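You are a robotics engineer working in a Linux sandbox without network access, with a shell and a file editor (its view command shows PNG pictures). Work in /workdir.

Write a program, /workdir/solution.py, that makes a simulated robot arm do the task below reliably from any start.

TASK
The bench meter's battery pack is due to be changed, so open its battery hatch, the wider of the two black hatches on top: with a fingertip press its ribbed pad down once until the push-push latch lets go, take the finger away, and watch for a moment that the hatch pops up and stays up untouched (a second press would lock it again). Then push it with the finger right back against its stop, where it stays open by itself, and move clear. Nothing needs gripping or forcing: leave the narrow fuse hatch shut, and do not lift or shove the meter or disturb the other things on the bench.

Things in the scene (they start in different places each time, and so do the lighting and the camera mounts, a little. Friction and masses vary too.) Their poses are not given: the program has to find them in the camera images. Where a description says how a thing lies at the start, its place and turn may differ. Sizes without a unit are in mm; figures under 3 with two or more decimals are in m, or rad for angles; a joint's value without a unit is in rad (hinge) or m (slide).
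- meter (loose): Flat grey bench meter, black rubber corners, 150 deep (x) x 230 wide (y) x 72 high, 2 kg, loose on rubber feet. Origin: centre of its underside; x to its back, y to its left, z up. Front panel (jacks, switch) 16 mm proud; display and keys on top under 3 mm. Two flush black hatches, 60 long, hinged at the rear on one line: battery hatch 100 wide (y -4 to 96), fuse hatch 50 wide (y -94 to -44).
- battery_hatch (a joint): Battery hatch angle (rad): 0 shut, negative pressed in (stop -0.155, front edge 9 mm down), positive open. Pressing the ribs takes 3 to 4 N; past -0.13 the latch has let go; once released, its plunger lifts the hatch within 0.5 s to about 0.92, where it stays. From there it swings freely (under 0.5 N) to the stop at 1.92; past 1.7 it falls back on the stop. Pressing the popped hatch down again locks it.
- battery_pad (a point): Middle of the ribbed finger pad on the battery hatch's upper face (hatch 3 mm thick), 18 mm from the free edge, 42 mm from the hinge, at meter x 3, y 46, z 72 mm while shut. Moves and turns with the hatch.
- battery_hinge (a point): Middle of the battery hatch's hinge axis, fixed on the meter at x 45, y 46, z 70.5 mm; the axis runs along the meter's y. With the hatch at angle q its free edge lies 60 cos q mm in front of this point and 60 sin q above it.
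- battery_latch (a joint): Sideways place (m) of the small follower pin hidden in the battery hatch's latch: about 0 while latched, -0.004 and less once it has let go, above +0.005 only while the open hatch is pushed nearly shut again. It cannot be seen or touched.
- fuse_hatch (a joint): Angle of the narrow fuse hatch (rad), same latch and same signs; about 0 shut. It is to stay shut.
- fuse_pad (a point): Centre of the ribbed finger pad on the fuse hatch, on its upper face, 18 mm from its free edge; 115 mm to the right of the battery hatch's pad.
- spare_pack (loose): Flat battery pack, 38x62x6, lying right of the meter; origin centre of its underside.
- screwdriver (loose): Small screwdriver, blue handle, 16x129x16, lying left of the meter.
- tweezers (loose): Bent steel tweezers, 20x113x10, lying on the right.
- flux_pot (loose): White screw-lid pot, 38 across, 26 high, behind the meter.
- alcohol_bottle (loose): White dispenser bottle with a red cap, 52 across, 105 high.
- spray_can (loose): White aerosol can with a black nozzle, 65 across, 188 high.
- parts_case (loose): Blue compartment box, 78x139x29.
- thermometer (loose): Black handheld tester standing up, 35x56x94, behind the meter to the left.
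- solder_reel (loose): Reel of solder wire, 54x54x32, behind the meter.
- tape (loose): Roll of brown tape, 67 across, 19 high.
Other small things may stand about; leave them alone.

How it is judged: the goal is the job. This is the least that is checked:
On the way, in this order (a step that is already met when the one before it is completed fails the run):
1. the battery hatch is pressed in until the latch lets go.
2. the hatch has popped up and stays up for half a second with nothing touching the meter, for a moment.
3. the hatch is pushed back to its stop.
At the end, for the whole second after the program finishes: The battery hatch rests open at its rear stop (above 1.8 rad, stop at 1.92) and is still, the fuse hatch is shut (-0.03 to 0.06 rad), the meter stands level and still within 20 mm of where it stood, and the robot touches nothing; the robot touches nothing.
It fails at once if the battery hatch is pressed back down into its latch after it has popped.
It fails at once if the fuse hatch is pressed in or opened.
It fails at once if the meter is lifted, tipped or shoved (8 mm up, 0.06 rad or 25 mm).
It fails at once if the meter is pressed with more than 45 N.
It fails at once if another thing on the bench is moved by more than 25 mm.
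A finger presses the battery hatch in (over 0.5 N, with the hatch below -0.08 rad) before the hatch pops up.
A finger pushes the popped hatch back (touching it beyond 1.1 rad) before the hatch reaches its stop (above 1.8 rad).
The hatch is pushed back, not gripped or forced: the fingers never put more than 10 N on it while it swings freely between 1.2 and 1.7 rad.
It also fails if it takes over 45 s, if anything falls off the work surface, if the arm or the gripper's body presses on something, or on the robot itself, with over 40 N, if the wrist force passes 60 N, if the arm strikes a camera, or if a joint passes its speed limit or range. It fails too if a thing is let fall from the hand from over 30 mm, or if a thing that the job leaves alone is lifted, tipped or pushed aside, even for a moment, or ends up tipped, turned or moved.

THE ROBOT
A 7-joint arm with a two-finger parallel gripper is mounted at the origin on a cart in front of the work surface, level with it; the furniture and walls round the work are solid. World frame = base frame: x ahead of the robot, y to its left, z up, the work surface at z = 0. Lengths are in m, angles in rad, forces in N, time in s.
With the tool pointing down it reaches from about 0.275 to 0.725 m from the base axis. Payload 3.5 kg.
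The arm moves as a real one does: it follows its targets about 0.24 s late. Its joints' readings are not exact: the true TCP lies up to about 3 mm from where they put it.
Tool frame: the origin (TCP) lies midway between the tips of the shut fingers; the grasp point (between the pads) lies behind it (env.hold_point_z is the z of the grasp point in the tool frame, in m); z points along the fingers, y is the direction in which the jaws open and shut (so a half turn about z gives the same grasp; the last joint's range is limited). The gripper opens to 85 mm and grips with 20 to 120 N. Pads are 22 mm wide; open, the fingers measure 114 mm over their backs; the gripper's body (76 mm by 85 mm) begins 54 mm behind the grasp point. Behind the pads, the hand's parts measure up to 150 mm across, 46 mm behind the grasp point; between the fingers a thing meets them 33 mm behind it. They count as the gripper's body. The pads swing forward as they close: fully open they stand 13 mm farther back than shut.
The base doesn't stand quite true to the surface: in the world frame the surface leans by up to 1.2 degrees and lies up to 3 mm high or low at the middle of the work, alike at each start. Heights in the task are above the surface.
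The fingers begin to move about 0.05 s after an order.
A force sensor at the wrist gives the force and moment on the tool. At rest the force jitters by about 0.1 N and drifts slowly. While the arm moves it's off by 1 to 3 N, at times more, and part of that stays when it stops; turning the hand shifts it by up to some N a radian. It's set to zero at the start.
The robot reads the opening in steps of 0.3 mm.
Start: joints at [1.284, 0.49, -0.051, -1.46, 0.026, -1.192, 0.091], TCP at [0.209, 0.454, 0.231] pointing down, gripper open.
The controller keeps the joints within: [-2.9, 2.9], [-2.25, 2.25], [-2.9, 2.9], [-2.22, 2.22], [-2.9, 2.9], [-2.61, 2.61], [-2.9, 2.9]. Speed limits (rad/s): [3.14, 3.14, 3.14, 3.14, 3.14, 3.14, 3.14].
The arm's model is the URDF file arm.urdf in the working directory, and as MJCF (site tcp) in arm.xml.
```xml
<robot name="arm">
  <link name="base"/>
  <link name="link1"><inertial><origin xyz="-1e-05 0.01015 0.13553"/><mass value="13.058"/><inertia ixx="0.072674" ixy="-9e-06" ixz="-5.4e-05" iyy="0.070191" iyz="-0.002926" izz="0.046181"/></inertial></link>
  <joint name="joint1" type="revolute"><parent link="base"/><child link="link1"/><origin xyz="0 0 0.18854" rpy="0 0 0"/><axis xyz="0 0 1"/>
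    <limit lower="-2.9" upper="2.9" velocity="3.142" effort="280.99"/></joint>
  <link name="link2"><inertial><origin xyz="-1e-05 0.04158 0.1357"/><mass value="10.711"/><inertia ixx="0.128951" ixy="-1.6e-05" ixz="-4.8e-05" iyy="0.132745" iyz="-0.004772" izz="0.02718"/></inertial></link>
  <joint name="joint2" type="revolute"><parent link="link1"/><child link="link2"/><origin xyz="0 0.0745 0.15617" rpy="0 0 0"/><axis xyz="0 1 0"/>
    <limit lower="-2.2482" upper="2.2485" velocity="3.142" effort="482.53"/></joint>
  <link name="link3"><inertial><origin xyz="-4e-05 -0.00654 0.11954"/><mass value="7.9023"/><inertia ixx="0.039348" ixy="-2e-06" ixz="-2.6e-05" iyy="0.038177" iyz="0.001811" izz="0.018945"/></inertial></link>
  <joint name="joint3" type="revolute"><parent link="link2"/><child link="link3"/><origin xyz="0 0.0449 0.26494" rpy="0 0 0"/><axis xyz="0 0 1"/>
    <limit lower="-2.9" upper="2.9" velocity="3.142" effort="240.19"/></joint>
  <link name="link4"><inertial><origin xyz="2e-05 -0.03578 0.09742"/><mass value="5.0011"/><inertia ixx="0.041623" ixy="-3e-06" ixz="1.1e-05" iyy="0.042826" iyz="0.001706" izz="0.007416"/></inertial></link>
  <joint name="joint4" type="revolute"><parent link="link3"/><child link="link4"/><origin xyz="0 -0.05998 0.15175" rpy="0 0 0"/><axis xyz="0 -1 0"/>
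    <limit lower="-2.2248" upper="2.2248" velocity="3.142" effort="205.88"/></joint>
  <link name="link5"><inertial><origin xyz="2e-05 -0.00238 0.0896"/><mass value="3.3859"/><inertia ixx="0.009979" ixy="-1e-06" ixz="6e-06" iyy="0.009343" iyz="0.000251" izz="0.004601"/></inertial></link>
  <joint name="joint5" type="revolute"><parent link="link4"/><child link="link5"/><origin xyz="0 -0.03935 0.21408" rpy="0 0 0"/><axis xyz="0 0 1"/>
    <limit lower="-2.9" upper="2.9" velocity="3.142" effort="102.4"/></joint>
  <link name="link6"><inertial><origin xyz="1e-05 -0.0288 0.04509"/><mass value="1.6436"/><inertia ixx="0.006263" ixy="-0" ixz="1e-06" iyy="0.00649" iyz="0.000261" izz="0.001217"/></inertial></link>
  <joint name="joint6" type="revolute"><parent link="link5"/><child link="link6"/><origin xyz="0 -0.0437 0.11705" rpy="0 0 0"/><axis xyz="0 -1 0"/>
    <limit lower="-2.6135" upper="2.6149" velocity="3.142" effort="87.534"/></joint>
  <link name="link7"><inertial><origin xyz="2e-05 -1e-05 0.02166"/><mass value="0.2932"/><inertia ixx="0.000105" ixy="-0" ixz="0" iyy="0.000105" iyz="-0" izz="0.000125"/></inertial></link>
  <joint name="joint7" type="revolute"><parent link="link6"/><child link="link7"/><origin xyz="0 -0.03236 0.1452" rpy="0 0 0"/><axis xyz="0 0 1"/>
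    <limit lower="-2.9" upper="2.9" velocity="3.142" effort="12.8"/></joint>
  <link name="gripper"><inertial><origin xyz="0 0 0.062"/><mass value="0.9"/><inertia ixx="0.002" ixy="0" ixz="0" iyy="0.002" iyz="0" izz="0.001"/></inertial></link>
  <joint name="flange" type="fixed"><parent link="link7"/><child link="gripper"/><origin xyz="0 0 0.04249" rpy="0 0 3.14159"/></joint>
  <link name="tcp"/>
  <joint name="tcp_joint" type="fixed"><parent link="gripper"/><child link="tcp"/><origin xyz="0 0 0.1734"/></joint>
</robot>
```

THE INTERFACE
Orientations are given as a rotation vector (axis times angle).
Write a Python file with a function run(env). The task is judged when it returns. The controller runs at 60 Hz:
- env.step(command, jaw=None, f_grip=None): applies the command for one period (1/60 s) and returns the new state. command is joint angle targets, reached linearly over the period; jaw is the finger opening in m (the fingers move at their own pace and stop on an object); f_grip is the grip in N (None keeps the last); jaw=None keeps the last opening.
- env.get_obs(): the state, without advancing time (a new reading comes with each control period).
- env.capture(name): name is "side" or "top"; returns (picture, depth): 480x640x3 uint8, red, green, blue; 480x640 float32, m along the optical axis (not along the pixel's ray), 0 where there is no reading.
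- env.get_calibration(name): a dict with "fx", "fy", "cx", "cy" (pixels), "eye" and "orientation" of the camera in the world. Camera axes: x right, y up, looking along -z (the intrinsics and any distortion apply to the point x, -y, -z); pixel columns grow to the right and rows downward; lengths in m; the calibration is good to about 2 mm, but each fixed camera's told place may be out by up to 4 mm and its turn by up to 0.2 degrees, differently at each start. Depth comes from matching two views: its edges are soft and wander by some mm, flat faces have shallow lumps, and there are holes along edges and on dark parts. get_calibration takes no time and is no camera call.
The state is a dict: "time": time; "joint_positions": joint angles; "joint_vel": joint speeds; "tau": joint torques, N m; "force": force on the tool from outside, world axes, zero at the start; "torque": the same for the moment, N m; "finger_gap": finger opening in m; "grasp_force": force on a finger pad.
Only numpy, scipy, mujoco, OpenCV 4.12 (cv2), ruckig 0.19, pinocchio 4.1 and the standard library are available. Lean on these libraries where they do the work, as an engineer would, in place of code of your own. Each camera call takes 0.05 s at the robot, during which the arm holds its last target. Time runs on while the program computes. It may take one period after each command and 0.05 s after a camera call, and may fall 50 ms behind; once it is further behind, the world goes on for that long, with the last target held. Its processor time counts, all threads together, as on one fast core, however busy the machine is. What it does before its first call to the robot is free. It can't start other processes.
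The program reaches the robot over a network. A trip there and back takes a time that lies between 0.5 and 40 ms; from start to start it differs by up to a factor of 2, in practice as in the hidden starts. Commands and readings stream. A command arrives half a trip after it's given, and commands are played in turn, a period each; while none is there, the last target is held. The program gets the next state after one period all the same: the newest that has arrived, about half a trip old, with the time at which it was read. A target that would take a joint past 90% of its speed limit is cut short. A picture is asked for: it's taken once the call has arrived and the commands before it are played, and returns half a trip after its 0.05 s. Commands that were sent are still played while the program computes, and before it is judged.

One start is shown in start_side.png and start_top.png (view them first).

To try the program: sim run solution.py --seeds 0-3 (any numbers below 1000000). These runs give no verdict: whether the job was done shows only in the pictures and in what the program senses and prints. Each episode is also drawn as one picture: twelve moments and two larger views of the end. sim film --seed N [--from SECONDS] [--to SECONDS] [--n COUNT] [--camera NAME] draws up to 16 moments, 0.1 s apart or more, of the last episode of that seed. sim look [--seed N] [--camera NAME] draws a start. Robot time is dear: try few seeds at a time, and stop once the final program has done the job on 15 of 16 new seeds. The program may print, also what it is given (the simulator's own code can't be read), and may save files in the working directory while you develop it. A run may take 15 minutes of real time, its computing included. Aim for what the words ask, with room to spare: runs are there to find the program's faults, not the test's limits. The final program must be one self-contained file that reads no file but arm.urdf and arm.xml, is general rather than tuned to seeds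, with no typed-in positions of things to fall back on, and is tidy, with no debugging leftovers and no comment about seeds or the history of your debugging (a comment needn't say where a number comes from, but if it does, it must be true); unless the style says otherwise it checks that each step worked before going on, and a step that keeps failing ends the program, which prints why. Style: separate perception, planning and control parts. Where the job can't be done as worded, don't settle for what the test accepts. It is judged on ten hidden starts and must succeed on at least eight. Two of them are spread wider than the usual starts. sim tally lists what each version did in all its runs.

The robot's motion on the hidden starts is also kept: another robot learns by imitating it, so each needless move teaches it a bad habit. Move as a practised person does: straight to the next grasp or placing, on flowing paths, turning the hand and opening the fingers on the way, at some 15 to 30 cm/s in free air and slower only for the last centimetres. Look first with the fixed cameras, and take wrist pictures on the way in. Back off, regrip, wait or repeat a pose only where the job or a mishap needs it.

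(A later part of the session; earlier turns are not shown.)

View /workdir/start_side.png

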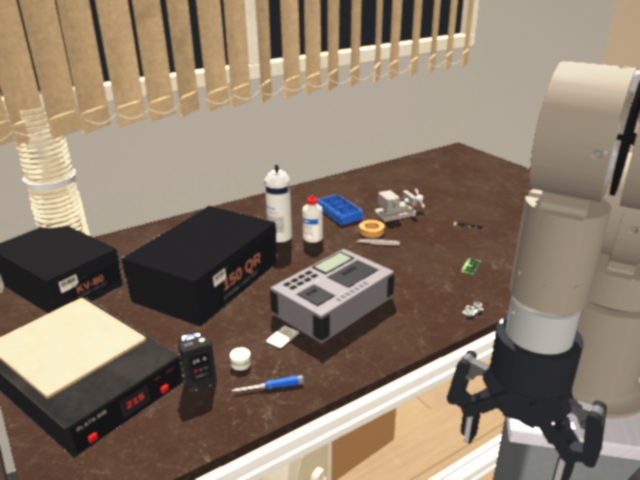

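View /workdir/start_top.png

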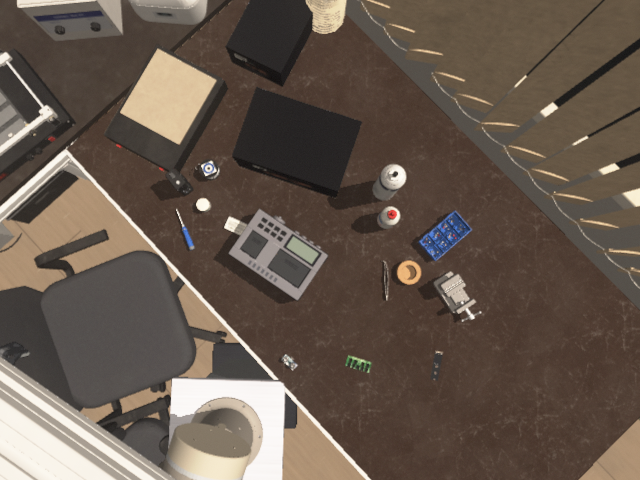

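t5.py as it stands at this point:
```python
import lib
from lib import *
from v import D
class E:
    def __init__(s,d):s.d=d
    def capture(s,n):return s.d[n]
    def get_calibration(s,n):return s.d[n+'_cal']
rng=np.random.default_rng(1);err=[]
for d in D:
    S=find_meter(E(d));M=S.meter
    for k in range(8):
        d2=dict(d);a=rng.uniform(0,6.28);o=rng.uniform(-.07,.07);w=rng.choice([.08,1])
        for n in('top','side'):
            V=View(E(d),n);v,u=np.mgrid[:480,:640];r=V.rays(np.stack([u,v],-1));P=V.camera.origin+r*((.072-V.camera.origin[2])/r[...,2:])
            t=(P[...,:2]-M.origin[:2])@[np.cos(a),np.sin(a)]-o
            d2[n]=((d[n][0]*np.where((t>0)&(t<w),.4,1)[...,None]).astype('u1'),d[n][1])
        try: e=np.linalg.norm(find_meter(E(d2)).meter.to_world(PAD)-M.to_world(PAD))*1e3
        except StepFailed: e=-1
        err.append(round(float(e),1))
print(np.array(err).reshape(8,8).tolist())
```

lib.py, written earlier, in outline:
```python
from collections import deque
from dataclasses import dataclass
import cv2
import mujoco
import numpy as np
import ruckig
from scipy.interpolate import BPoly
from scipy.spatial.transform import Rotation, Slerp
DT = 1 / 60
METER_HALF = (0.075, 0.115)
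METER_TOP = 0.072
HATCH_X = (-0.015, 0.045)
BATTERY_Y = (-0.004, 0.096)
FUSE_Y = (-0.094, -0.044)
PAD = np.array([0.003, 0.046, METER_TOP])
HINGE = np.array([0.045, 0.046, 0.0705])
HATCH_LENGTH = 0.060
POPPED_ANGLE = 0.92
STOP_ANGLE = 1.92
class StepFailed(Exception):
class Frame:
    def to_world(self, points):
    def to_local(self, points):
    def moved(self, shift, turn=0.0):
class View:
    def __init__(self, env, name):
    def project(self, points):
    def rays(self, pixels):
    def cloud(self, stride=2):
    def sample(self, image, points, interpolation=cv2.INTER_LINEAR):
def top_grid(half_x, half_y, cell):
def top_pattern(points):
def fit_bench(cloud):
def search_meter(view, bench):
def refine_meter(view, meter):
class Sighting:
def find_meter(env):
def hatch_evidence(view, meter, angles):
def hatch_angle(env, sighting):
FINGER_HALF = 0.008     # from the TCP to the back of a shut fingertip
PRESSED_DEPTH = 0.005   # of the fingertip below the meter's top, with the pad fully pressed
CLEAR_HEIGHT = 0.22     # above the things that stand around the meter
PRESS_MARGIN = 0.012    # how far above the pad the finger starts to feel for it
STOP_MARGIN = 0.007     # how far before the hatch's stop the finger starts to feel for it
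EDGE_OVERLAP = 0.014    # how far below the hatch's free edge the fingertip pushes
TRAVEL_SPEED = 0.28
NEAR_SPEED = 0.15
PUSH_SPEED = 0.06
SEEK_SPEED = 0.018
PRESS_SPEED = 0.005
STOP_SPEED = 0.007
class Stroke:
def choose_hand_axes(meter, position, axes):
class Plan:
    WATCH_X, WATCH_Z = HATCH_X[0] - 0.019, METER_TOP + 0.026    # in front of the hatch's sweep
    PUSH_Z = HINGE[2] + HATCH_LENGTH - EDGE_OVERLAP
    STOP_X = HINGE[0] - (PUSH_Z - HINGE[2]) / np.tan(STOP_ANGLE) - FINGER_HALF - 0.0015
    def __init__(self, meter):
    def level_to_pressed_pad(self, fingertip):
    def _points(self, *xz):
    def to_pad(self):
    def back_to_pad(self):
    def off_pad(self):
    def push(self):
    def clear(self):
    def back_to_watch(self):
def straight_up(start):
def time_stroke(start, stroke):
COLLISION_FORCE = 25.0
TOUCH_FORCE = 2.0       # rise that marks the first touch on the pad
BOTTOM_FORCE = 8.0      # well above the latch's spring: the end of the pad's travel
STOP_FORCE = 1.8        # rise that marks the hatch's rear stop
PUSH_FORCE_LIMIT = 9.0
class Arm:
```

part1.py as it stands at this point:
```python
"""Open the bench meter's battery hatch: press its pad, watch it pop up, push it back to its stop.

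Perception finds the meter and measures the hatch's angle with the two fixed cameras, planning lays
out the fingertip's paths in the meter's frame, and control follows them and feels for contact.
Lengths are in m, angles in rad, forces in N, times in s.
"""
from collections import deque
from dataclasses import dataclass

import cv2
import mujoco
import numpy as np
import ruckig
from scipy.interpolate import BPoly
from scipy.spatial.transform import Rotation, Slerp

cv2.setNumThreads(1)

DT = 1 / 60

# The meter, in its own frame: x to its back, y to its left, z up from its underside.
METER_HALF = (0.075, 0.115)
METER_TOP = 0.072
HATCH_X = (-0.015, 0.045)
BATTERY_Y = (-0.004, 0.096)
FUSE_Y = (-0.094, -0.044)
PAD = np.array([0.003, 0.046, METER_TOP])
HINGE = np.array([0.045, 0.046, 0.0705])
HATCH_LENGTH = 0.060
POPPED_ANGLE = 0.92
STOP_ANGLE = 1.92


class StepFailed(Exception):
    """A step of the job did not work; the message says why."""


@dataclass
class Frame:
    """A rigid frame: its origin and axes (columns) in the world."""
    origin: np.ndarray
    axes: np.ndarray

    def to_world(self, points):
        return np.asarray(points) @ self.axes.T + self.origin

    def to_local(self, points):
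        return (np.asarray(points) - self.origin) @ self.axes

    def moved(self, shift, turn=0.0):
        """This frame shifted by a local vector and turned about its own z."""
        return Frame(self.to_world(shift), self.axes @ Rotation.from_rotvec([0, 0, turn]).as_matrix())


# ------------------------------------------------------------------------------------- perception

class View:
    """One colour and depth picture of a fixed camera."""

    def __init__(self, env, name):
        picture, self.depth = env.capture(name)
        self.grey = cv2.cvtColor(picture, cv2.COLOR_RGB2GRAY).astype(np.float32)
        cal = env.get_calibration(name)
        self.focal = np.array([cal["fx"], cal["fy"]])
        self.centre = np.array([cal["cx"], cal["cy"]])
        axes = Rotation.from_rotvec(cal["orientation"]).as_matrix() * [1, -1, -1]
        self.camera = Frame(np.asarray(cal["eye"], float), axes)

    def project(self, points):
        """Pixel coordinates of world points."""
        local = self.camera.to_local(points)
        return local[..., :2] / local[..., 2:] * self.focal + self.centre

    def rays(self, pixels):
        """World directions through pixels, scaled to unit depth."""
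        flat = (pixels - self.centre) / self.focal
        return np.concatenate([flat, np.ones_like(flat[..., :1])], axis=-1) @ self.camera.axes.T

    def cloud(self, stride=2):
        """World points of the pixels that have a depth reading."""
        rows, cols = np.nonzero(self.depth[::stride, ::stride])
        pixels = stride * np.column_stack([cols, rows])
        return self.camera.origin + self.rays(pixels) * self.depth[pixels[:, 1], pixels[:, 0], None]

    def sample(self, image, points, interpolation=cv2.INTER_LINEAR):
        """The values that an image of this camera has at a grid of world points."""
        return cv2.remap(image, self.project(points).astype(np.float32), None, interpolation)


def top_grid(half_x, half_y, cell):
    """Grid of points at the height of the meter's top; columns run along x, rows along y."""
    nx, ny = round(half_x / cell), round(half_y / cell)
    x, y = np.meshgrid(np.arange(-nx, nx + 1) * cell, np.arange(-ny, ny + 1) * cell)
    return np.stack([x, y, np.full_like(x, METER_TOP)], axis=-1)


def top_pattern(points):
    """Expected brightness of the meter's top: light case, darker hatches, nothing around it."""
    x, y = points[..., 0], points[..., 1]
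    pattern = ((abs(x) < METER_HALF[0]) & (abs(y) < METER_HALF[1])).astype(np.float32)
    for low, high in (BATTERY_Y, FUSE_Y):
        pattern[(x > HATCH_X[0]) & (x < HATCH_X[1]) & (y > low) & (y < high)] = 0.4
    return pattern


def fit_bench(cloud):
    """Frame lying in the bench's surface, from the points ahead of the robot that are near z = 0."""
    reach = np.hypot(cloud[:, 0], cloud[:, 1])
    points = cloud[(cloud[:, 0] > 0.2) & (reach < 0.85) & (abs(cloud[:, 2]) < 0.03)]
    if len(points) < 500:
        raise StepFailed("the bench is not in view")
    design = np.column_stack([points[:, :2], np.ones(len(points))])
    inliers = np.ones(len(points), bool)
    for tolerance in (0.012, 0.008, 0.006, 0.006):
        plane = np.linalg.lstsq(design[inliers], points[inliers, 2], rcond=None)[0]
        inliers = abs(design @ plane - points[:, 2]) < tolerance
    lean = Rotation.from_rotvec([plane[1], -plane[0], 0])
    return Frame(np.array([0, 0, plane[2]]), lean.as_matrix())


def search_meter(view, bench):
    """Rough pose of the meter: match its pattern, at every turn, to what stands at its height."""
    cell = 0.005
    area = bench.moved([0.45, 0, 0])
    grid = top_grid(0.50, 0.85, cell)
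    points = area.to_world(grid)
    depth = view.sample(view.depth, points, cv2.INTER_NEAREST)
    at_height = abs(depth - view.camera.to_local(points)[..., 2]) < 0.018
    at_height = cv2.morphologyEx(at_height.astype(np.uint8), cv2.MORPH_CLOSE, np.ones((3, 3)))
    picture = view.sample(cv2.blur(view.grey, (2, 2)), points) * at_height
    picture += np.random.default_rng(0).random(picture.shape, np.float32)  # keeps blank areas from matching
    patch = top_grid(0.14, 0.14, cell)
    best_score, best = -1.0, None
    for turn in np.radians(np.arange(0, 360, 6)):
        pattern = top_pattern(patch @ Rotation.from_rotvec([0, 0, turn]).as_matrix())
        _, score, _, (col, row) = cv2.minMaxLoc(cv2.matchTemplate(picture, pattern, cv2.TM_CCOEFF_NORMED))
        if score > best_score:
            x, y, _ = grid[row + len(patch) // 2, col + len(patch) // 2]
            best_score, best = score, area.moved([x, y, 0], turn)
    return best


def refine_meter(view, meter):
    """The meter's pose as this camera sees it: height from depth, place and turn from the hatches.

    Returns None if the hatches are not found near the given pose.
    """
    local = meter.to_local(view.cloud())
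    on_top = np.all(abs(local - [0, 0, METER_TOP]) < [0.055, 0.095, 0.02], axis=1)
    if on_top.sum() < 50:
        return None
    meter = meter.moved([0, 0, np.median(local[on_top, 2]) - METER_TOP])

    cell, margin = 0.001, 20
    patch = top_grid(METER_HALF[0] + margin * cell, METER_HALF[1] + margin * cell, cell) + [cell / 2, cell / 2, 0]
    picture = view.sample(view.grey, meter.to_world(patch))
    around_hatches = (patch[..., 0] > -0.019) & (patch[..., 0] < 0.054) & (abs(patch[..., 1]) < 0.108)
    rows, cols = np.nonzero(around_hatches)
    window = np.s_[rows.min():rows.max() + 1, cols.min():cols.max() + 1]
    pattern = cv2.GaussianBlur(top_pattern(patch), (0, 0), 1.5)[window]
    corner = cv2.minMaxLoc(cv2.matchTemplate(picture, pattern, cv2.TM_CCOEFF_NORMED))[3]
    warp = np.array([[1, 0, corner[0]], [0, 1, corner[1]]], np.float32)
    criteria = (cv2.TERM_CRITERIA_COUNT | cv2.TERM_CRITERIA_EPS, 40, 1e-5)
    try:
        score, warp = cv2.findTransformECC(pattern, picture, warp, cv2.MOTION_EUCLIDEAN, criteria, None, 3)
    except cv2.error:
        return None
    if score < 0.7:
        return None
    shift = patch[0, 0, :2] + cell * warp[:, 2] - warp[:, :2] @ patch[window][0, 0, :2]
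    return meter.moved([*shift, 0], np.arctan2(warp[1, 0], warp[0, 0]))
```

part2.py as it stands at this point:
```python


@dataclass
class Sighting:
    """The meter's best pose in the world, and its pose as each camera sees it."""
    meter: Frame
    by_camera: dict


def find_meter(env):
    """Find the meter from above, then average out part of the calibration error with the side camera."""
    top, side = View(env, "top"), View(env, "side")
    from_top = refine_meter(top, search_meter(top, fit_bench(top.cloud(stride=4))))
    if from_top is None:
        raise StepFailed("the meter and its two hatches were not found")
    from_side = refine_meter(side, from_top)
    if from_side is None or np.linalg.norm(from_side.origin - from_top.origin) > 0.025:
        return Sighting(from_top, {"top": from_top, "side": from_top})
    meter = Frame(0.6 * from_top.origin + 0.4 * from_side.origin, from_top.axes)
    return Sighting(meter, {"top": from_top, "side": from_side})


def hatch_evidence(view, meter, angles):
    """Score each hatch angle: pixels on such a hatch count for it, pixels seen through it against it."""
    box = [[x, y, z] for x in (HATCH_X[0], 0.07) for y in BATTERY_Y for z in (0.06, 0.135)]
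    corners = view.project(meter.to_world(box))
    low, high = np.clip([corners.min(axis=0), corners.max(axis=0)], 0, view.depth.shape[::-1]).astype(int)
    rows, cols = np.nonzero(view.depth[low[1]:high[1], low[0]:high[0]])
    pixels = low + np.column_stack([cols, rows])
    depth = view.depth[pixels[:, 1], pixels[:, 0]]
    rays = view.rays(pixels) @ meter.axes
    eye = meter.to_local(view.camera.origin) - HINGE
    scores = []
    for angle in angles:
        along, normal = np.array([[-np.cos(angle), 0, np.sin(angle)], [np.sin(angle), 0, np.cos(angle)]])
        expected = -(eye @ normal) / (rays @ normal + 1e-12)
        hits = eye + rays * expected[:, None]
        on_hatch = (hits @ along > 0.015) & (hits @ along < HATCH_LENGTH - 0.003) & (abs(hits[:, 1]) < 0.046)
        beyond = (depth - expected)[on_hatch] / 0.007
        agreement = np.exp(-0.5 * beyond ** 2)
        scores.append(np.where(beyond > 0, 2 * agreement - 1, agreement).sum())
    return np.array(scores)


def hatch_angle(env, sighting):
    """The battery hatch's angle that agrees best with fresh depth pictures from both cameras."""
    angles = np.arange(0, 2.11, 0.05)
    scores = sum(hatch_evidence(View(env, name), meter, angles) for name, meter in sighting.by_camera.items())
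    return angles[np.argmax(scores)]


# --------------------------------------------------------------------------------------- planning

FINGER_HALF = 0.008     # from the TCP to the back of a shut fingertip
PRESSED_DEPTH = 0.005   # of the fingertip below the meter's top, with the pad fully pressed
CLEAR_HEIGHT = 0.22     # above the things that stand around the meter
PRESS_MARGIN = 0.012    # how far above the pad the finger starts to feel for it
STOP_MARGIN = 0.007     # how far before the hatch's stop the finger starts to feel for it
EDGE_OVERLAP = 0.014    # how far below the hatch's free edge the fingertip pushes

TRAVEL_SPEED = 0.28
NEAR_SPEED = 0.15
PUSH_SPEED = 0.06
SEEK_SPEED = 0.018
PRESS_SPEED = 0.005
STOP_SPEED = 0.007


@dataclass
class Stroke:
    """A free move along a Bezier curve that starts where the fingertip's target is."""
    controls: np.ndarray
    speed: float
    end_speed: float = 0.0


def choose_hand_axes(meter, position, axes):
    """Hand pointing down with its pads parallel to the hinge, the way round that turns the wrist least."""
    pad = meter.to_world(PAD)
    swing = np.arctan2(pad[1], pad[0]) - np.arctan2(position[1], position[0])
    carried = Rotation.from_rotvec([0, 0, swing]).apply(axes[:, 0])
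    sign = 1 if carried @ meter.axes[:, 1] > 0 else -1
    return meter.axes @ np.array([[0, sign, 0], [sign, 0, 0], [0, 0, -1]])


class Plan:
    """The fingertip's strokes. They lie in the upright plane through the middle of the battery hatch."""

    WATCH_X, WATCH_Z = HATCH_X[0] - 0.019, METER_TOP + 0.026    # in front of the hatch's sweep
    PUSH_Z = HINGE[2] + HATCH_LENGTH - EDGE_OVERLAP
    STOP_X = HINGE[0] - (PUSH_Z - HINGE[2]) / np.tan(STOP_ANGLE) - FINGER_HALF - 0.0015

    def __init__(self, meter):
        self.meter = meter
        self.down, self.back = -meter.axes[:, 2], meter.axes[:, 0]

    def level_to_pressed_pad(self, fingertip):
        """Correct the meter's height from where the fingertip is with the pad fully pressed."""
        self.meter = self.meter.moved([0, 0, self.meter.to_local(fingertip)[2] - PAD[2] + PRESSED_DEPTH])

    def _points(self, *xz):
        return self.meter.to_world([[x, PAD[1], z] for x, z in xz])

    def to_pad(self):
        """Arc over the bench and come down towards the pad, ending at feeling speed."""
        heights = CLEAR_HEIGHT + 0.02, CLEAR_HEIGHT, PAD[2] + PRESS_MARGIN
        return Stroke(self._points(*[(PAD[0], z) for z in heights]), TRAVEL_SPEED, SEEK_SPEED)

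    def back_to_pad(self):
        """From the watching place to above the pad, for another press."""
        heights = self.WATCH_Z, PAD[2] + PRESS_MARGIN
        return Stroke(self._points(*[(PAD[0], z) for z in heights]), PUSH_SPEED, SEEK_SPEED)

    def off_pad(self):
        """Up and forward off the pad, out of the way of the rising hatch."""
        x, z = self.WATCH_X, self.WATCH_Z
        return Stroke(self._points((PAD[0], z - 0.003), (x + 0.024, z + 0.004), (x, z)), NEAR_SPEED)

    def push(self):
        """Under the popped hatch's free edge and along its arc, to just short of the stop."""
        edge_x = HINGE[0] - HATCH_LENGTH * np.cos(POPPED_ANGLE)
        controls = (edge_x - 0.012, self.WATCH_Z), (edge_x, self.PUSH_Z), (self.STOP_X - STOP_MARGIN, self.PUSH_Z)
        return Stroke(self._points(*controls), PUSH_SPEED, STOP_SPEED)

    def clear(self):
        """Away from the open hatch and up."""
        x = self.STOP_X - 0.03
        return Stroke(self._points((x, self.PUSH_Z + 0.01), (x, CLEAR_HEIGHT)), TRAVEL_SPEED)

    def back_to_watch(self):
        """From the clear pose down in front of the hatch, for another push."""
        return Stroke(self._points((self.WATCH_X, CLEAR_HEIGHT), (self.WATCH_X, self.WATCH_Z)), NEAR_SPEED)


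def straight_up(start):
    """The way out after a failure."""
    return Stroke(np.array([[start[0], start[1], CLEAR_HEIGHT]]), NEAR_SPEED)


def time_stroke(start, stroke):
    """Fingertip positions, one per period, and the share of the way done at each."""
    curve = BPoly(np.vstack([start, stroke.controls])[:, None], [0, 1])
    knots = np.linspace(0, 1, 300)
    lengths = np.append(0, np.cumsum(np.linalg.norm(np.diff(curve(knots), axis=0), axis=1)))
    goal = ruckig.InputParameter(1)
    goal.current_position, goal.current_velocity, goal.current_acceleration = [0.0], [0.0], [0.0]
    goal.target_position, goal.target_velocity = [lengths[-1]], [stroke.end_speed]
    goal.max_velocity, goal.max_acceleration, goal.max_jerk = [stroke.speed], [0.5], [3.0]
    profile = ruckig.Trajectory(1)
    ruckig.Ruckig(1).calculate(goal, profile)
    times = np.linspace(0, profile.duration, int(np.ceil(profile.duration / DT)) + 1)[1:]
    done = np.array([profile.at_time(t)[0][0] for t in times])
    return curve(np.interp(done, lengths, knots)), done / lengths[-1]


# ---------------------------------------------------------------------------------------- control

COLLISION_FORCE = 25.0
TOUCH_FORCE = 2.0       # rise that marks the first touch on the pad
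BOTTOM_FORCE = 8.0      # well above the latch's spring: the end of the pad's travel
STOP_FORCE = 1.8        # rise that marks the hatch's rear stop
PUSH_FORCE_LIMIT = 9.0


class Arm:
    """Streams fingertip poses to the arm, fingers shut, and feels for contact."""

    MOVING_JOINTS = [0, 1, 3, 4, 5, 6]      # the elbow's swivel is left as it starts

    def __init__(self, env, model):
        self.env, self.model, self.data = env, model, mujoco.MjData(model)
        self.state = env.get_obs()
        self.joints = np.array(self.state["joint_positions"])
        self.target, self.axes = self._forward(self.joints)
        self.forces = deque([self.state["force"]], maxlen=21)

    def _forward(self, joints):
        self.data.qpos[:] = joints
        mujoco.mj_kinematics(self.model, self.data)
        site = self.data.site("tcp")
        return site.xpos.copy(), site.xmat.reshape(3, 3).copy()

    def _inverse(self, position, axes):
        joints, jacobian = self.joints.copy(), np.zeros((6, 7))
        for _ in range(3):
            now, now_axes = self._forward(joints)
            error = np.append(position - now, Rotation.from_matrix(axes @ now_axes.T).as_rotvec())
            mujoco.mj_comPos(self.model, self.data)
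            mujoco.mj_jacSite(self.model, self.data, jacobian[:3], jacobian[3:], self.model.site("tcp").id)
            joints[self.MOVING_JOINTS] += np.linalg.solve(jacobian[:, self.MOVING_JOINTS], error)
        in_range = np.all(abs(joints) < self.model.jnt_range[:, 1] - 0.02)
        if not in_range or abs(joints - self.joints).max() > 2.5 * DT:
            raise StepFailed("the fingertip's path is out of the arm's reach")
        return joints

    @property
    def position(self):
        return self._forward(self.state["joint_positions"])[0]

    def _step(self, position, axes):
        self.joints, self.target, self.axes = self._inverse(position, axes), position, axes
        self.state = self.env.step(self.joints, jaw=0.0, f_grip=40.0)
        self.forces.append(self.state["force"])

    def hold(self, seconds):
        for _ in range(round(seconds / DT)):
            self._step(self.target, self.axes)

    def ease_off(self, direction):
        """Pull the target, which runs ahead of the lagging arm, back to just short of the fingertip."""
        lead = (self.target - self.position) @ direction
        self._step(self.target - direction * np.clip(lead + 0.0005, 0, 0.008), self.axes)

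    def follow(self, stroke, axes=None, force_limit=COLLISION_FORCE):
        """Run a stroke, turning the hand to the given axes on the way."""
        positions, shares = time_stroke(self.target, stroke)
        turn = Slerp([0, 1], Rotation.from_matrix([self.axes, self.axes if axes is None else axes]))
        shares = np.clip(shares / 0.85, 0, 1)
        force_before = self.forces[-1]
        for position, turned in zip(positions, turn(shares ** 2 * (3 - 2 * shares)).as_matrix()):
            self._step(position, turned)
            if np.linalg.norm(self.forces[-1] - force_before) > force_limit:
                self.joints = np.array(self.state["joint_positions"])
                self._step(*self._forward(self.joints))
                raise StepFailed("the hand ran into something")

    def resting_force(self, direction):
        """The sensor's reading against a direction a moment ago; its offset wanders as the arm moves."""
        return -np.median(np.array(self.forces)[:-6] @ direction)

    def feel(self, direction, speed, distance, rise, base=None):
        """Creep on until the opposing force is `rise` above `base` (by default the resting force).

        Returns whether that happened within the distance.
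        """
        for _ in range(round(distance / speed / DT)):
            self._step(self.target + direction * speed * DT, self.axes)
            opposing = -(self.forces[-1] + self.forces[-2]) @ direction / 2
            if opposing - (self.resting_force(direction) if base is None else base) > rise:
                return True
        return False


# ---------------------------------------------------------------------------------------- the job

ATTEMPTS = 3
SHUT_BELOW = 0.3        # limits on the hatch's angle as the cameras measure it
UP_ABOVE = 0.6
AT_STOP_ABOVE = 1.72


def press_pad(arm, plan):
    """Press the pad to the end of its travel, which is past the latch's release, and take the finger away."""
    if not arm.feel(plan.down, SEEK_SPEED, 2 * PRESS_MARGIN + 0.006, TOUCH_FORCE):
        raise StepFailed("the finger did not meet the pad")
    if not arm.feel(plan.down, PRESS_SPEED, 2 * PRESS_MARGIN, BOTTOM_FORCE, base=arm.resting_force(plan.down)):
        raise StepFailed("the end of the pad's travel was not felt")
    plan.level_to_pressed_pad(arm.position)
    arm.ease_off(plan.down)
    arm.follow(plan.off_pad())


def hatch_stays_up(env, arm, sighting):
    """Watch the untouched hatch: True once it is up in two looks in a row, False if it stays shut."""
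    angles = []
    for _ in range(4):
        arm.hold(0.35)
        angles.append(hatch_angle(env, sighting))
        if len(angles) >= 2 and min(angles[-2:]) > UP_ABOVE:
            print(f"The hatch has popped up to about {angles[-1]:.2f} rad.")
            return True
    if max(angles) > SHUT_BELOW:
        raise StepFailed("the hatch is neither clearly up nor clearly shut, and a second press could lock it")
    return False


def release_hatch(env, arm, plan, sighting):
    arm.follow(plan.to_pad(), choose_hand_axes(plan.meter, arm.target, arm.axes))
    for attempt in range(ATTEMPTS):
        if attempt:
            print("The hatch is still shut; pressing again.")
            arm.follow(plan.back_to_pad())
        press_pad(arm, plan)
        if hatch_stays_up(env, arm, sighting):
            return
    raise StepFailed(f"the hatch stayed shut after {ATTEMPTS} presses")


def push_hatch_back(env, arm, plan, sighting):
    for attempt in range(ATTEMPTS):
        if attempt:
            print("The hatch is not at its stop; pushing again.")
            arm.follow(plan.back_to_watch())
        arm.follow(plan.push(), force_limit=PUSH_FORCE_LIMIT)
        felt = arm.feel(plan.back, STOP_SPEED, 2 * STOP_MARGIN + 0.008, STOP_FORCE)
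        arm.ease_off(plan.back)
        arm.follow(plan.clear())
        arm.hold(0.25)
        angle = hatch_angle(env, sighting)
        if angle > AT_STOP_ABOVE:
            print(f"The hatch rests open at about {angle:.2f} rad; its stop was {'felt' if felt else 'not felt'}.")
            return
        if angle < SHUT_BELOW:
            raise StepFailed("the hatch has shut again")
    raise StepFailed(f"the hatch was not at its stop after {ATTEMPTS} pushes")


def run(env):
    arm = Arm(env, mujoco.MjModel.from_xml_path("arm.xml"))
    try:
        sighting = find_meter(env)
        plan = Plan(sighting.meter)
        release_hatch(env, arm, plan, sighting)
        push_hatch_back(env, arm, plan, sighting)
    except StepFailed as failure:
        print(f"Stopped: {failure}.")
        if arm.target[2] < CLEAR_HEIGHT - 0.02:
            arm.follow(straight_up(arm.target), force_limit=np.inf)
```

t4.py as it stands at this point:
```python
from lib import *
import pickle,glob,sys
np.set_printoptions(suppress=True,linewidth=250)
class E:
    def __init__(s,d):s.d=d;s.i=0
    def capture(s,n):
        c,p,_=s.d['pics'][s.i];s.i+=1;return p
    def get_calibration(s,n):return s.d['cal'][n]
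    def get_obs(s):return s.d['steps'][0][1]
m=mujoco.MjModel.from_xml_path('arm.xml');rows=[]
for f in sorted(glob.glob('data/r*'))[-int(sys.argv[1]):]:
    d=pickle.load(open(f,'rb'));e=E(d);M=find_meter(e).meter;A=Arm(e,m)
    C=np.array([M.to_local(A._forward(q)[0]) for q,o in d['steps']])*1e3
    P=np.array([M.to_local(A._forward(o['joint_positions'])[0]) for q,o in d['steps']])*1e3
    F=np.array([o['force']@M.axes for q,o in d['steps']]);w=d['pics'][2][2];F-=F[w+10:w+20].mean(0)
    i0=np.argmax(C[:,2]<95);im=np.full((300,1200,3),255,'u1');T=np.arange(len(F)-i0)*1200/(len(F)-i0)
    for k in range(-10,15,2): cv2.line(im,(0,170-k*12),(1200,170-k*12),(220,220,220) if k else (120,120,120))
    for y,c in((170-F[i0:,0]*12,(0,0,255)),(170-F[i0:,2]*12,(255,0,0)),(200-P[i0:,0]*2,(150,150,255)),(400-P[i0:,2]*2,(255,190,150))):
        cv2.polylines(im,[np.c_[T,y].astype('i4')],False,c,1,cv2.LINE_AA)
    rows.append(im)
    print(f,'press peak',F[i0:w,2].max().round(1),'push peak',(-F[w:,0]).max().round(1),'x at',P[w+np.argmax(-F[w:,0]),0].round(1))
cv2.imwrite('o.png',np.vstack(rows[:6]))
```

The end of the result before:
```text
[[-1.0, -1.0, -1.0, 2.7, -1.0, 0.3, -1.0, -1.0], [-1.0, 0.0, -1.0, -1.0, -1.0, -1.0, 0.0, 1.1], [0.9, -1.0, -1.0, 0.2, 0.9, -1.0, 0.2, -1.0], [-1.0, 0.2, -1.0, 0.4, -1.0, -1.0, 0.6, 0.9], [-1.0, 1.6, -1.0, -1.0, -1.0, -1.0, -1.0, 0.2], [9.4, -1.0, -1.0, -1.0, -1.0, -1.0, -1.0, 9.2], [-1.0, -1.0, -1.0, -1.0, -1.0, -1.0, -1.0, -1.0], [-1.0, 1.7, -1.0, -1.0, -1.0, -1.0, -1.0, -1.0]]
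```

```bash
cd /workdir; python3 - <<'E'
s=open('part1.py').read()
a=s.index('def top_pattern');b=s.index('def fit_bench')
s=s[:a]+'''def inside(points, x_range, y_range):
    x, y = points[..., 0], points[..., 1]
    return (x > x_range[0]) & (x < x_range[1]) & (y > y_range[0]) & (y < y_range[1])


def top_pattern(points):
    """Expected brightness of the meter's top, relative to its case."""
    pattern = np.where(inside(points, METER_X, METER_Y), 1.0, 0.4)
    for y_range in (BATTERY_Y, FUSE_Y):
        pattern[inside(points, HATCH_X, y_range)] = 0.45
    pattern[inside(points, *DISPLAY_BEZEL)] = 0.3
    pattern[inside(points, *DISPLAY_GLASS)] = 1.0
    for x, y in KEYS:
        pattern[inside(points, (x - 0.0055, x + 0.0055), (y - 0.007, y + 0.007))] = 0.3
    return pattern.astype(np.float32)


def local_contrast(image):
    """Band-passed log brightness, on which the lighting and the edges of shadows have little effect."""
    log = np.log(image + 0.02 * image.max())
    return cv2.GaussianBlur(log, (0, 0), 2) - cv2.GaussianBlur(log, (0, 0), 6)


'''+s[b:]
a=s.index('def search_meter')
s=s[:a]+'''def search_meter(view, bench):
    """Rough pose of the meter, up to a half turn: match its outline to what stands at its height."""
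    cell = 0.005
    area = bench.moved([0.45, 0, 0])
    grid = top_grid(0.50, 0.85, cell)
    points = area.to_world(grid)
    depth = view.sample(view.depth, points, cv2.INTER_NEAREST)
    at_height = abs(depth - view.camera.to_local(points)[..., 2]) < 0.015
    at_height = cv2.morphologyEx(at_height.astype(np.float32), cv2.MORPH_CLOSE, np.ones((3, 3)))
    patch = top_grid(0.16, 0.16, cell)
    best_score, best = -np.inf, None
    for turn in np.radians(np.arange(0, 180, 4)):
        local = patch @ Rotation.from_rotvec([0, 0, turn]).as_matrix()
        body = inside(local, METER_X, METER_Y)
        rim = inside(local, np.add(METER_X, [-0.02, 0.02]), np.add(METER_Y, [-0.02, 0.02])) & ~body
        outline = (body / body.sum() - rim / rim.sum()).astype(np.float32)
        _, score, _, (col, row) = cv2.minMaxLoc(cv2.matchTemplate(at_height, outline, cv2.TM_CCORR))
        if score > best_score:
            x, y, _ = grid[row + len(patch) // 2, col + len(patch) // 2]
            best_score, best = score, area.moved([x, y, 0], turn)
    return best


def refine_meter(view, meter):
    """The meter's pose as this camera sees it, near a given pose, and how well its top matches (up to 1).

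    The height comes from depth; the place and turn come from the hatches, display and keys.
    """
    local = meter.to_local(view.cloud())
    on_top = np.all(abs(local - [0, 0, METER_TOP]) < [0.055, 0.095, 0.02], axis=1)
    if on_top.sum() < 50:
        return meter, 0.0
    meter = meter.moved([0, 0, np.median(local[on_top, 2]) - METER_TOP])

    cell, margin, inset = 0.001, 15, 7
    patch = top_grid(METER_X[1] + margin * cell, METER_Y[1] + margin * cell, cell) + [cell / 2, cell / 2, 0]
    picture = local_contrast(view.sample(view.grey, meter.to_world(patch)) + 1)
    window = np.s_[margin + inset:-margin - inset, margin + inset:-margin - inset]
    pattern = local_contrast(top_pattern(patch))[window]
    corner = cv2.minMaxLoc(cv2.matchTemplate(picture, pattern, cv2.TM_CCOEFF_NORMED))[3]
    warp = np.array([[1, 0, corner[0]], [0, 1, corner[1]]], np.float32)
    criteria = (cv2.TERM_CRITERIA_COUNT | cv2.TERM_CRITERIA_EPS, 25, 1e-4)
    try:
        score, warp = cv2.findTransformECC(pattern, picture, warp, cv2.MOTION_EUCLIDEAN, criteria, None, 1)
    except cv2.error:
        return meter, 0.0
    shift = patch[0, 0, :2] + cell * warp[:, 2] - warp[:, :2] @ patch[window][0, 0, :2]
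    return meter.moved([*shift, 0], np.arctan2(warp[1, 0], warp[0, 0])), score
'''
s=s.replace("METER_HALF = (0.075, 0.115)\n","METER_X = (-0.075, 0.075)\nMETER_Y = (-0.115, 0.115)\n")
s=s.replace("PAD = np","""DISPLAY_BEZEL = (-0.067, -0.024), (0.001, 0.097)
DISPLAY_GLASS = (-0.063, -0.028), (0.006, 0.092)
KEYS = [(x, y) for x in (-0.0555, -0.0375) for y in (-0.082, -0.061, -0.040, -0.019)]
PAD = np""",1)
s=s.replace("perception\n\nclass View","perception\n\nMIN_MATCH = 0.55\n\n\nclass View")
open('part1.py','w').write(s)
s=open('part2.py').read()
a=s.index('    from_top = refine');b=s.index('        return Sighting(from_top')
s=s[:a]+'''    rough = search_meter(top, fit_bench(top.cloud(stride=4)))
    both_ways = [refine_meter(top, rough.moved([0, 0, 0], turn)) for turn in (0, np.pi)]
    from_top, match = max(both_ways, key=lambda fit: fit[1])
    if match < MIN_MATCH:
        raise StepFailed("the meter and its two hatches were not found")
    from_side, match = refine_meter(side, from_top)
    if match < MIN_MATCH:
'''+s[b:]
open('part2.py','w').write(s)
E
cat part1.py part2.py > lib.py
cat >> t5.py <<'E'
print(np.array(SC).reshape(8,9,3)[:,0].round(2)); X=np.array(SC).reshape(-1,3);print('best',np.sort(X[:,:2].max(1))[:5],'flip',np.sort(X[:,:2].min(1))[-5:],'side',np.sort(X[:,2])[:5])
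for d in D:
    t=time.process_time();S=find_meter(E(d));print(S.meter.origin.round(4),((S.by_camera['side'].to_world(PAD)-S.by_camera['top'].to_world(PAD))*1e3).round(1),S.by_camera['top'].origin.round(4),round(time.process_time()-t,2))
E
sed -i 's/^rng=/import time\nSC=[];_r=lib.refine_meter\ndef rr(*a):\n    x=_r(*a);SC.append(x[1]);return x\nlib.refine_meter=rr\nrng=/' t5.py; OMP_NUM_THREADS=1 OPENBLAS_NUM_THREADS=1 python3 t5.py
```

```text
[[0.9, 0.1, 0.2, 2.8, 0.1, 0.5, 0.1, 0.1], [0.0, 0.0, 0.5, 0.1, 0.2, 0.3, 0.0, 0.1], [0.0, 0.1, 0.0, 0.2, 0.0, 0.0, 0.1, 0.0], [0.0, 0.0, 0.0, 0.1, 0.1, 0.2, 0.1, 0.0], [0.1, 0.0, 0.0, 0.1, 0.0, 0.0, 0.0, 0.0], [0.2, 0.0, 0.0, 0.1, 0.0, 0.0, 0.1, 0.2], [0.0, 0.1, 0.3, 0.0, 0.0, 0.0, 0.0, 0.2], [0.1, 0.7, 0.1, 0.1, 0.0, 0.0, 0.1, 0.0]]
[[0.23 0.87 0.7 ]
 [0.21 0.8  0.8 ]
 [0.89 0.17 0.77]
 [0.24 0.87 0.81]
 [0.22 0.84 0.79]
 [0.24 0.86 0.81]
 [0.82 0.21 0.75]
 [0.22 0.82 0.81]]
best [0.69401278 0.70954766 0.71003329 0.72837885 0.72969941] flip [0.24582796 0.24747887 0.24861319 0.25920279 0.31048581] side [0.41183767 0.57060011 0.57091977 0.5757112  0.59790813]
[ 0.4947 -0.2778 -0.006 ] [-3.2 -0.5 -6.1] [ 0.496  -0.2774 -0.0035] 0.49
[ 0.4662 -0.195   0.0026] [-0.5  2.2 -1.3] [ 0.4664 -0.1959  0.0032] 0.59
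[ 0.5359 -0.1276 -0.0013] [ 1.5 -6.6  2.3] [ 0.5352 -0.1248 -0.0022] 0.47
[ 0.5105 -0.132  -0.002 ] [ 2.6  0.1 -8.4] [ 0.5095 -0.132   0.0013] 0.55
[ 0.5267 -0.1261 -0.0033] [ 1.1 -4.5  1.4] [ 0.5262 -0.1241 -0.0039] 0.69
[ 0.5203 -0.1553 -0.002 ] [ 5.6 -1.9 -3.2] [ 0.5181 -0.1545 -0.0007] 0.6
[ 5.171e-01 -2.062e-01 -3.000e-04] [-1.2  2.5  1. ] [ 0.5176 -0.2072 -0.0007] 0.62
[ 0.4441 -0.1482 -0.0018] [-1.1  3.4  2.2] [ 0.4445 -0.1495 -0.0027] 0.63
```

```bash
cd /workdir; sed -i 's/^MIN_MATCH = 0.55/MIN_MATCH = 0.5/' part1.py; cat part1.py part2.py > solution.py; cp solution.py lib.py; cat solution.py wrap.py > dev.py; sim run dev.py --seeds 10-13; python3 t4.py 4
```

View /workdir/o.png

```text
seed 10: ran (12.62 s, 0.15 s of it while the program computed)
  peaks (forces smoothed over 0.04 s; joint_speed as a share of its limit): {'wrist_N': 12.16, 'joint_speed': 0.28}
  printed:
    The hatch has popped up to about 1.00 rad.
    The hatch rests open at about 1.95 rad; its stop was felt.
seed 11: ran (3.25 s, 0.13 s of it while the program computed)
  peaks (forces smoothed over 0.04 s; joint_speed as a share of its limit): {'wrist_N': 1.46, 'joint_speed': 0.76}
  printed:
    Stopped: the fingertip's path is out of the arm's reach.
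seed 12: ran (12.17 s, 0.15 s of it while the program computed)
  peaks (forces smoothed over 0.04 s; joint_speed as a share of its limit): {'wrist_N': 13.51, 'joint_speed': 0.36}
  printed:
    The hatch has popped up to about 0.95 rad.
    The hatch rests open at about 1.95 rad; its stop was felt.
seed 13: ran (12.51 s, 0.19 s of it while the program computed)
  peaks (forces smoothed over 0.04 s; joint_speed as a share of its limit): {'wrist_N': 11.44, 'joint_speed': 0.28}
  printed:
    The hatch has popped up to about 0.95 rad.
    The hatch rests open at about 1.95 rad; its stop was felt.
seed 10 drawn, picture: /workdir/pics/film_16_10.png
seed 11 drawn, picture: /workdir/pics/film_16_11.png
seed 12 drawn, picture: /workdir/pics/film_16_12.png
seed 13 drawn, picture: /workdir/pics/film_16_13.png
4 run
Traceback (most recent call last):
  File "/workdir/t4.py", line 15, in <module>
    F=np.array([o['force']@M.axes for q,o in d['steps']]);w=d['pics'][2][2];F-=F[w+10:w+20].mean(0)
                                                            ~~~~~~~~~^^^
IndexError: list index out of range
```

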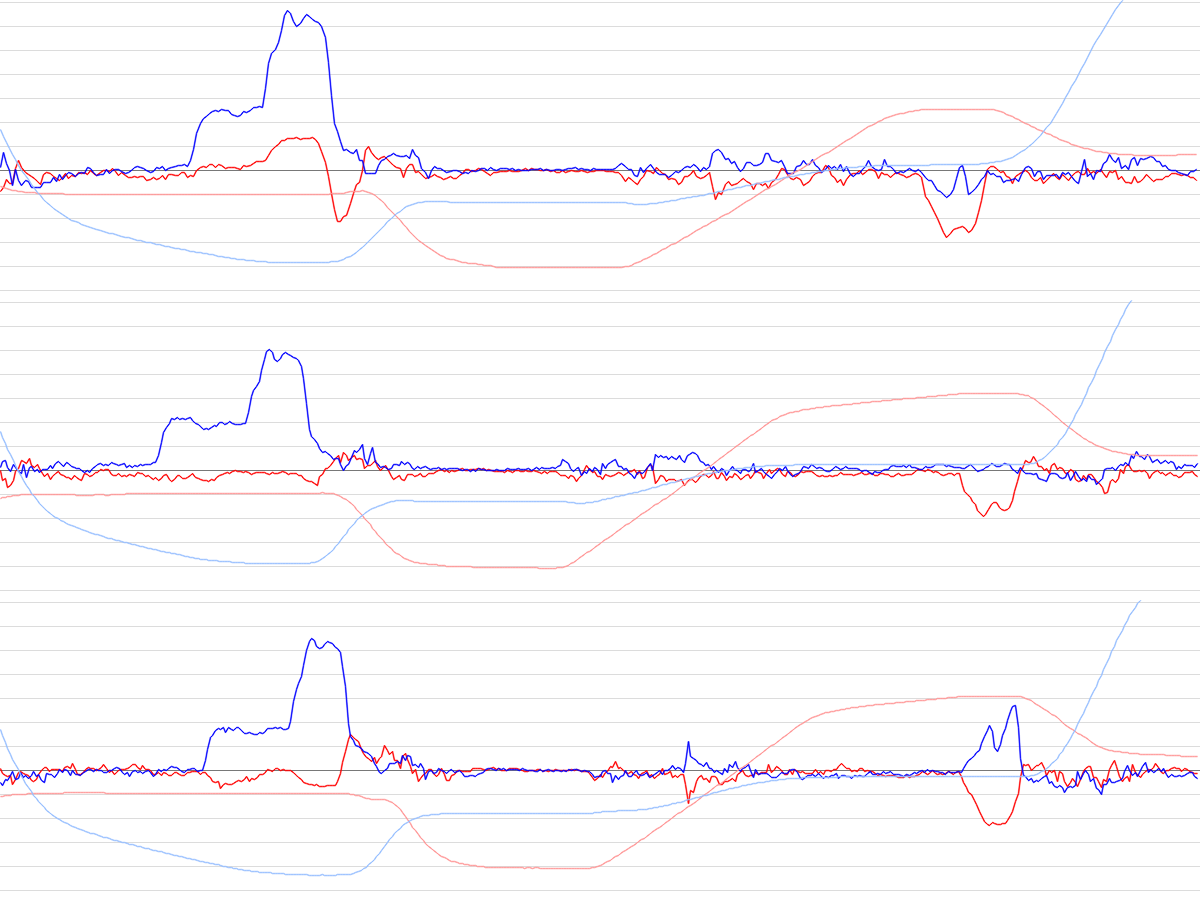

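```bash
cd /workdir; python3 - <<'E'
s=open('part2.py').read()
def rep(a,b):
    global s
    assert a in s,a
    s=s.replace(a,b)
rep('''def choose_hand_axes''','''def base_swing(start, ends):
    """The turn about the base's axis that carries the bearing of one point to that of others."""
    bearings = np.arctan2(ends[..., 1], ends[..., 0]) - np.arctan2(start[1], start[0])
    return Rotation.from_rotvec(np.multiply.outer(bearings, [0, 0, 1]))


def choose_hand_axes''')
rep('''    pad = meter.to_world(PAD)
    swing = np.arctan2(pad[1], pad[0]) - np.arctan2(position[1], position[0])
    carried = Rotation.from_rotvec([0, 0, swing]).apply(axes[:, 0])
''','''    carried = base_swing(position, meter.to_world(PAD)).apply(axes[:, 0])
''')
rep('''done / lengths[-1]
''','''done / lengths[-1]


def time_turn(start_axes, end_axes, positions, shares):
    """Hand axes along a stroke: the hand swings with the base, and the wrist smoothly adds the rest."""
    swing = base_swing(positions[0], positions)
    wrist = Slerp([0, 1], Rotation.from_matrix([start_axes, swing[-1].as_matrix().T @ end_axes]))
    shares = np.clip(shares / 0.9, 0, 1)
    return (swing * wrist(shares ** 2 * (3 - 2 * shares))).as_matrix()
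''')
rep('''        turn = Slerp([0, 1], Rotation.from_matrix([self.axes, self.axes if axes is None else axes]))
        shares = np.clip(shares / 0.85, 0, 1)
''','''        turns = [self.axes] * len(positions) if axes is None else time_turn(self.axes, axes, positions, shares)
''')
rep("turn(shares ** 2 * (3 - 2 * shares)).as_matrix()):","turns):")
open('part2.py','w').write(s)
E
cat part1.py part2.py > solution.py; cp solution.py lib.py; cat solution.py wrap.py > dev.py
cat > t6.py <<'E'
from lib import *
q0=np.array([1.284,0.49,-0.051,-1.46,0.026,-1.192,0.091]);m=mujoco.MjModel.from_xml_path('arm.xml')
class E:
    def __init__(s):s.Q=[q0]
    def get_obs(s):return dict(joint_positions=s.Q[-1],force=np.zeros(3))
    def step(s,q,**k):s.Q.append(q.copy());return s.get_obs()
for x,y in[(.36,-.1),(.38,-.32),(.5,-.17),(.6,-.35),(.62,0),(.45,.1),(.35,-.45)]:
    out=[];bad=0
    for yaw in np.radians(np.arange(0,360,20)):
        M=Frame(np.array([x,y,0]),Rotation.from_euler('Z',yaw).as_matrix());e=E();A=Arm(e,m);P=Plan(M)
        try:
            A.follow(P.to_pad(),choose_hand_axes(M,A.target,A.axes))
            for s in(P.off_pad(),P.push(),P.clear()):A.follow(s)
        except StepFailed:bad+=1;continue
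        Q=np.array(e.Q);out.append(np.r_[abs(np.diff(Q,axis=0)).max()*60,abs(Q).max(0)])
    print(x,y,bad,np.max(out,0).round(2))
E
python3 t6.py; sed -i "s/d=pickle.load(open(f,'rb'));e=E(d)/d=pickle.load(open(f,'rb'))\n    if len(d['pics'])<3: continue\n    e=E(d)/" t4.py; python3 t4.py 4
```

View /workdir/o.png

```text
0.36 -0.1 7 [1.1  1.28 0.55 0.05 2.19 0.04 1.19 1.67]
0.38 -0.32 0 [1.02 1.28 0.76 0.05 2.12 0.04 1.24 1.57]
0.5 -0.17 0 [0.92 1.28 0.82 0.05 1.91 0.05 1.3  1.59]
0.6 -0.35 8 [1.27 1.28 1.34 0.05 1.88 0.05 1.83 1.54]
0.62 0 0 [1.06 1.28 1.06 0.05 1.65 0.05 1.55 1.57]
0.45 0.1 0 [1.48 1.28 0.69 0.05 1.96 0.04 1.19 1.64]
0.35 -0.45 0 [1.12 1.28 0.92 0.05 2.17 0.05 1.39 1.52]
data/r1799218253376405842.pkl press peak 13.6 push peak 4.6 x at 51.8
data/r1799218253651724795.pkl press peak 12.2 push peak 5.4 x at 53.1
data/r1799218257130347364.pkl press peak 11.2 push peak 5.3 x at 52.6
```

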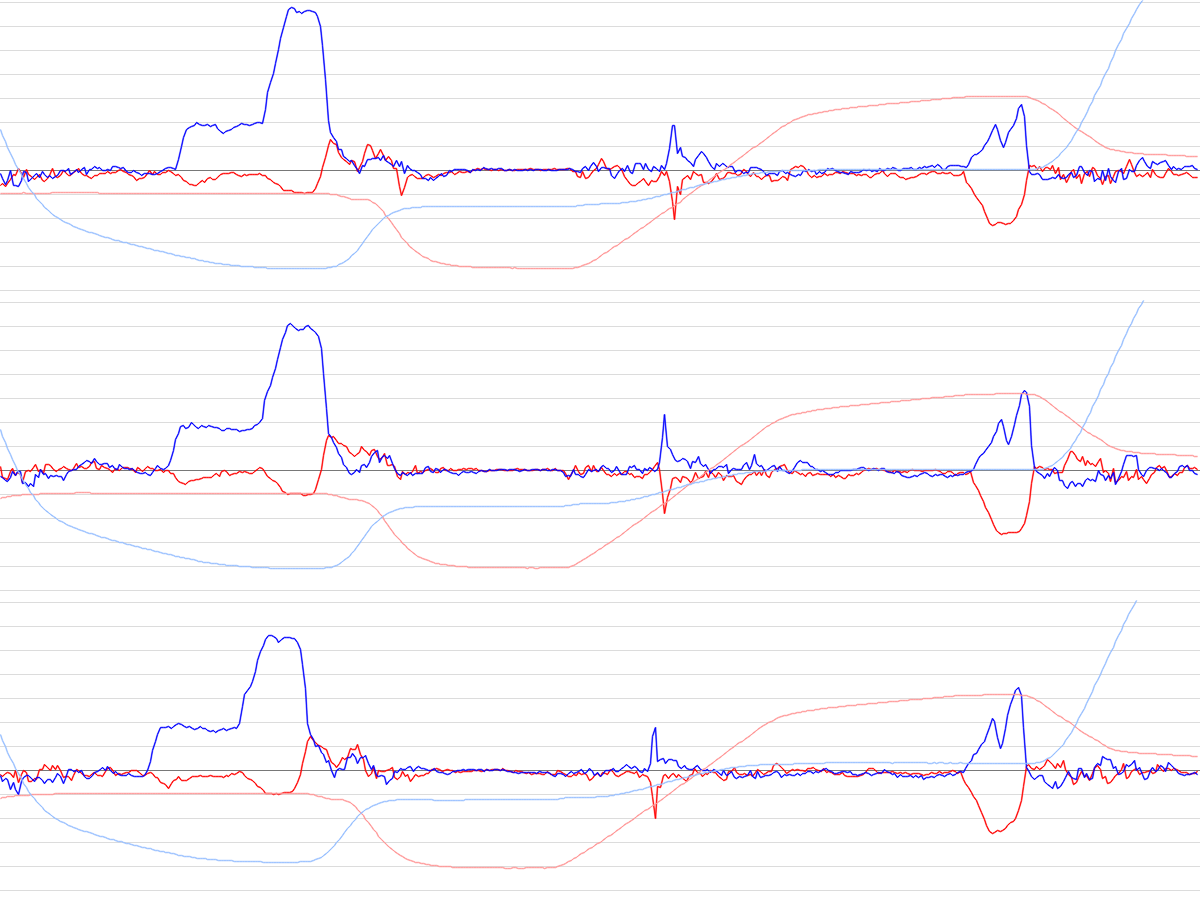

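```bash
cd /workdir; python3 - <<'E'
s=open('part2.py').read()
def rep(a,b):
    global s
    assert a in s,a
    s=s.replace(a,b)
rep("METER_TOP + 0.026 ","METER_TOP + 0.022 ")
rep("self._points((PAD[0], z - 0.003), (x + 0.024, z + 0.004), (x, z))","self._points((PAD[0], z), (x + 0.024, z + 0.008), (x, z))")
rep('''        controls = (edge_x - 0.012, self.WATCH_Z), (edge_x, self.PUSH_Z), (self.STOP_X - STOP_MARGIN, self.PUSH_Z)
''','''        controls = [(edge_x - 0.008, self.WATCH_Z - 0.006), (edge_x - 0.020, self.PUSH_Z + 0.003),
                    (self.STOP_X - STOP_MARGIN, self.PUSH_Z)]
''')
rep("self._points((x, self.PUSH_Z + 0.01), (x, CLEAR_HEIGHT))","self._points((x, self.PUSH_Z + 0.025), (x, self.LEAVE_Z))")
rep("(self.WATCH_X, CLEAR_HEIGHT)","(self.WATCH_X, self.LEAVE_Z)")
rep("\n\n    def __init__(self, meter)","\n    LEAVE_Z = HINGE[2] + HATCH_LENGTH + 0.06\n\n    def __init__(self, meter)")
rep('''            if np.linalg.norm(self.forces[-1] - force_before) > force_limit:''','''            if np.linalg.norm(np.mean(list(self.forces)[-4:], axis=0) - force_before) > force_limit:''')
rep("if arm.target[2] < CLEAR_HEIGHT - 0.02","if arm.target[2] < Plan.LEAVE_Z - 0.02")
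rep("start[1], CLEAR_HEIGHT]","start[1], Plan.LEAVE_Z]")
open('part2.py','w').write(s)
E
cat part1.py part2.py > solution.py; cp solution.py lib.py; cat solution.py wrap.py > dev.py
sed -i 's/for x,y in\[.*/for x,y in[(.39,-.06),(.41,-.08),(.57,-.32),(.59,-.33),(.6,-.05),(.39,-.33)]:/' t6.py; python3 t6.py
python3 - <<'E'
from lib import *
P=Plan(Frame(np.zeros(3),np.eye(3)));p,_=time_stroke(np.array([P.WATCH_X,.046,P.WATCH_Z]),P.push());p*=1e3
for x in range(-25,45,5):
    z=np.interp(x,p[:,0],p[:,2]);ex=x+11.7;print(x,round(z,1),'slope',round(np.interp(x+.5,p[:,0],p[:,2])-np.interp(x-.5,p[:,0],p[:,2]),2),'overlap',round(70.5+np.sqrt(3600-(45-max(ex,8.7))**2)-z,1))
E
```

```text
0.39 -0.06 0 [1.22 1.28 0.58 0.05 2.17 0.04 1.19 1.65]
0.41 -0.08 0 [1.14 1.28 0.62 0.05 2.1  0.04 1.19 1.6 ]
0.57 -0.32 0 [1.12 1.28 1.2  0.05 1.89 0.05 1.63 1.55]
0.59 -0.33 4 [1.36 1.28 1.3  0.05 1.88 0.05 1.69 1.55]
0.6 -0.05 0 [1.03 1.28 1.   0.05 1.71 0.05 1.41 1.63]
0.39 -0.33 0 [1.   1.28 0.79 0.05 2.11 0.04 1.19 1.57]
-25 93.3 slope 0.03 overlap 25.0
-20 93.8 slope 0.2 overlap 24.5
-15 95.4 slope 0.44 overlap 22.9
-10 98.3 slope 0.7 overlap 20.0
-5 102.2 slope 0.82 overlap 16.1
0 106.1 slope 0.74 overlap 14.3
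5 109.4 slope 0.58 overlap 14.0
10 111.9 slope 0.43 overlap 13.8
15 113.8 slope 0.31 overlap 13.9
20 115.0 slope 0.21 overlap 14.0
25 115.9 slope 0.13 overlap 14.0
30 116.4 slope 0.07 overlap 14.0
35 116.7 slope 0.03 overlap 13.8
40 116.7 slope -0.02 overlap 13.4
```

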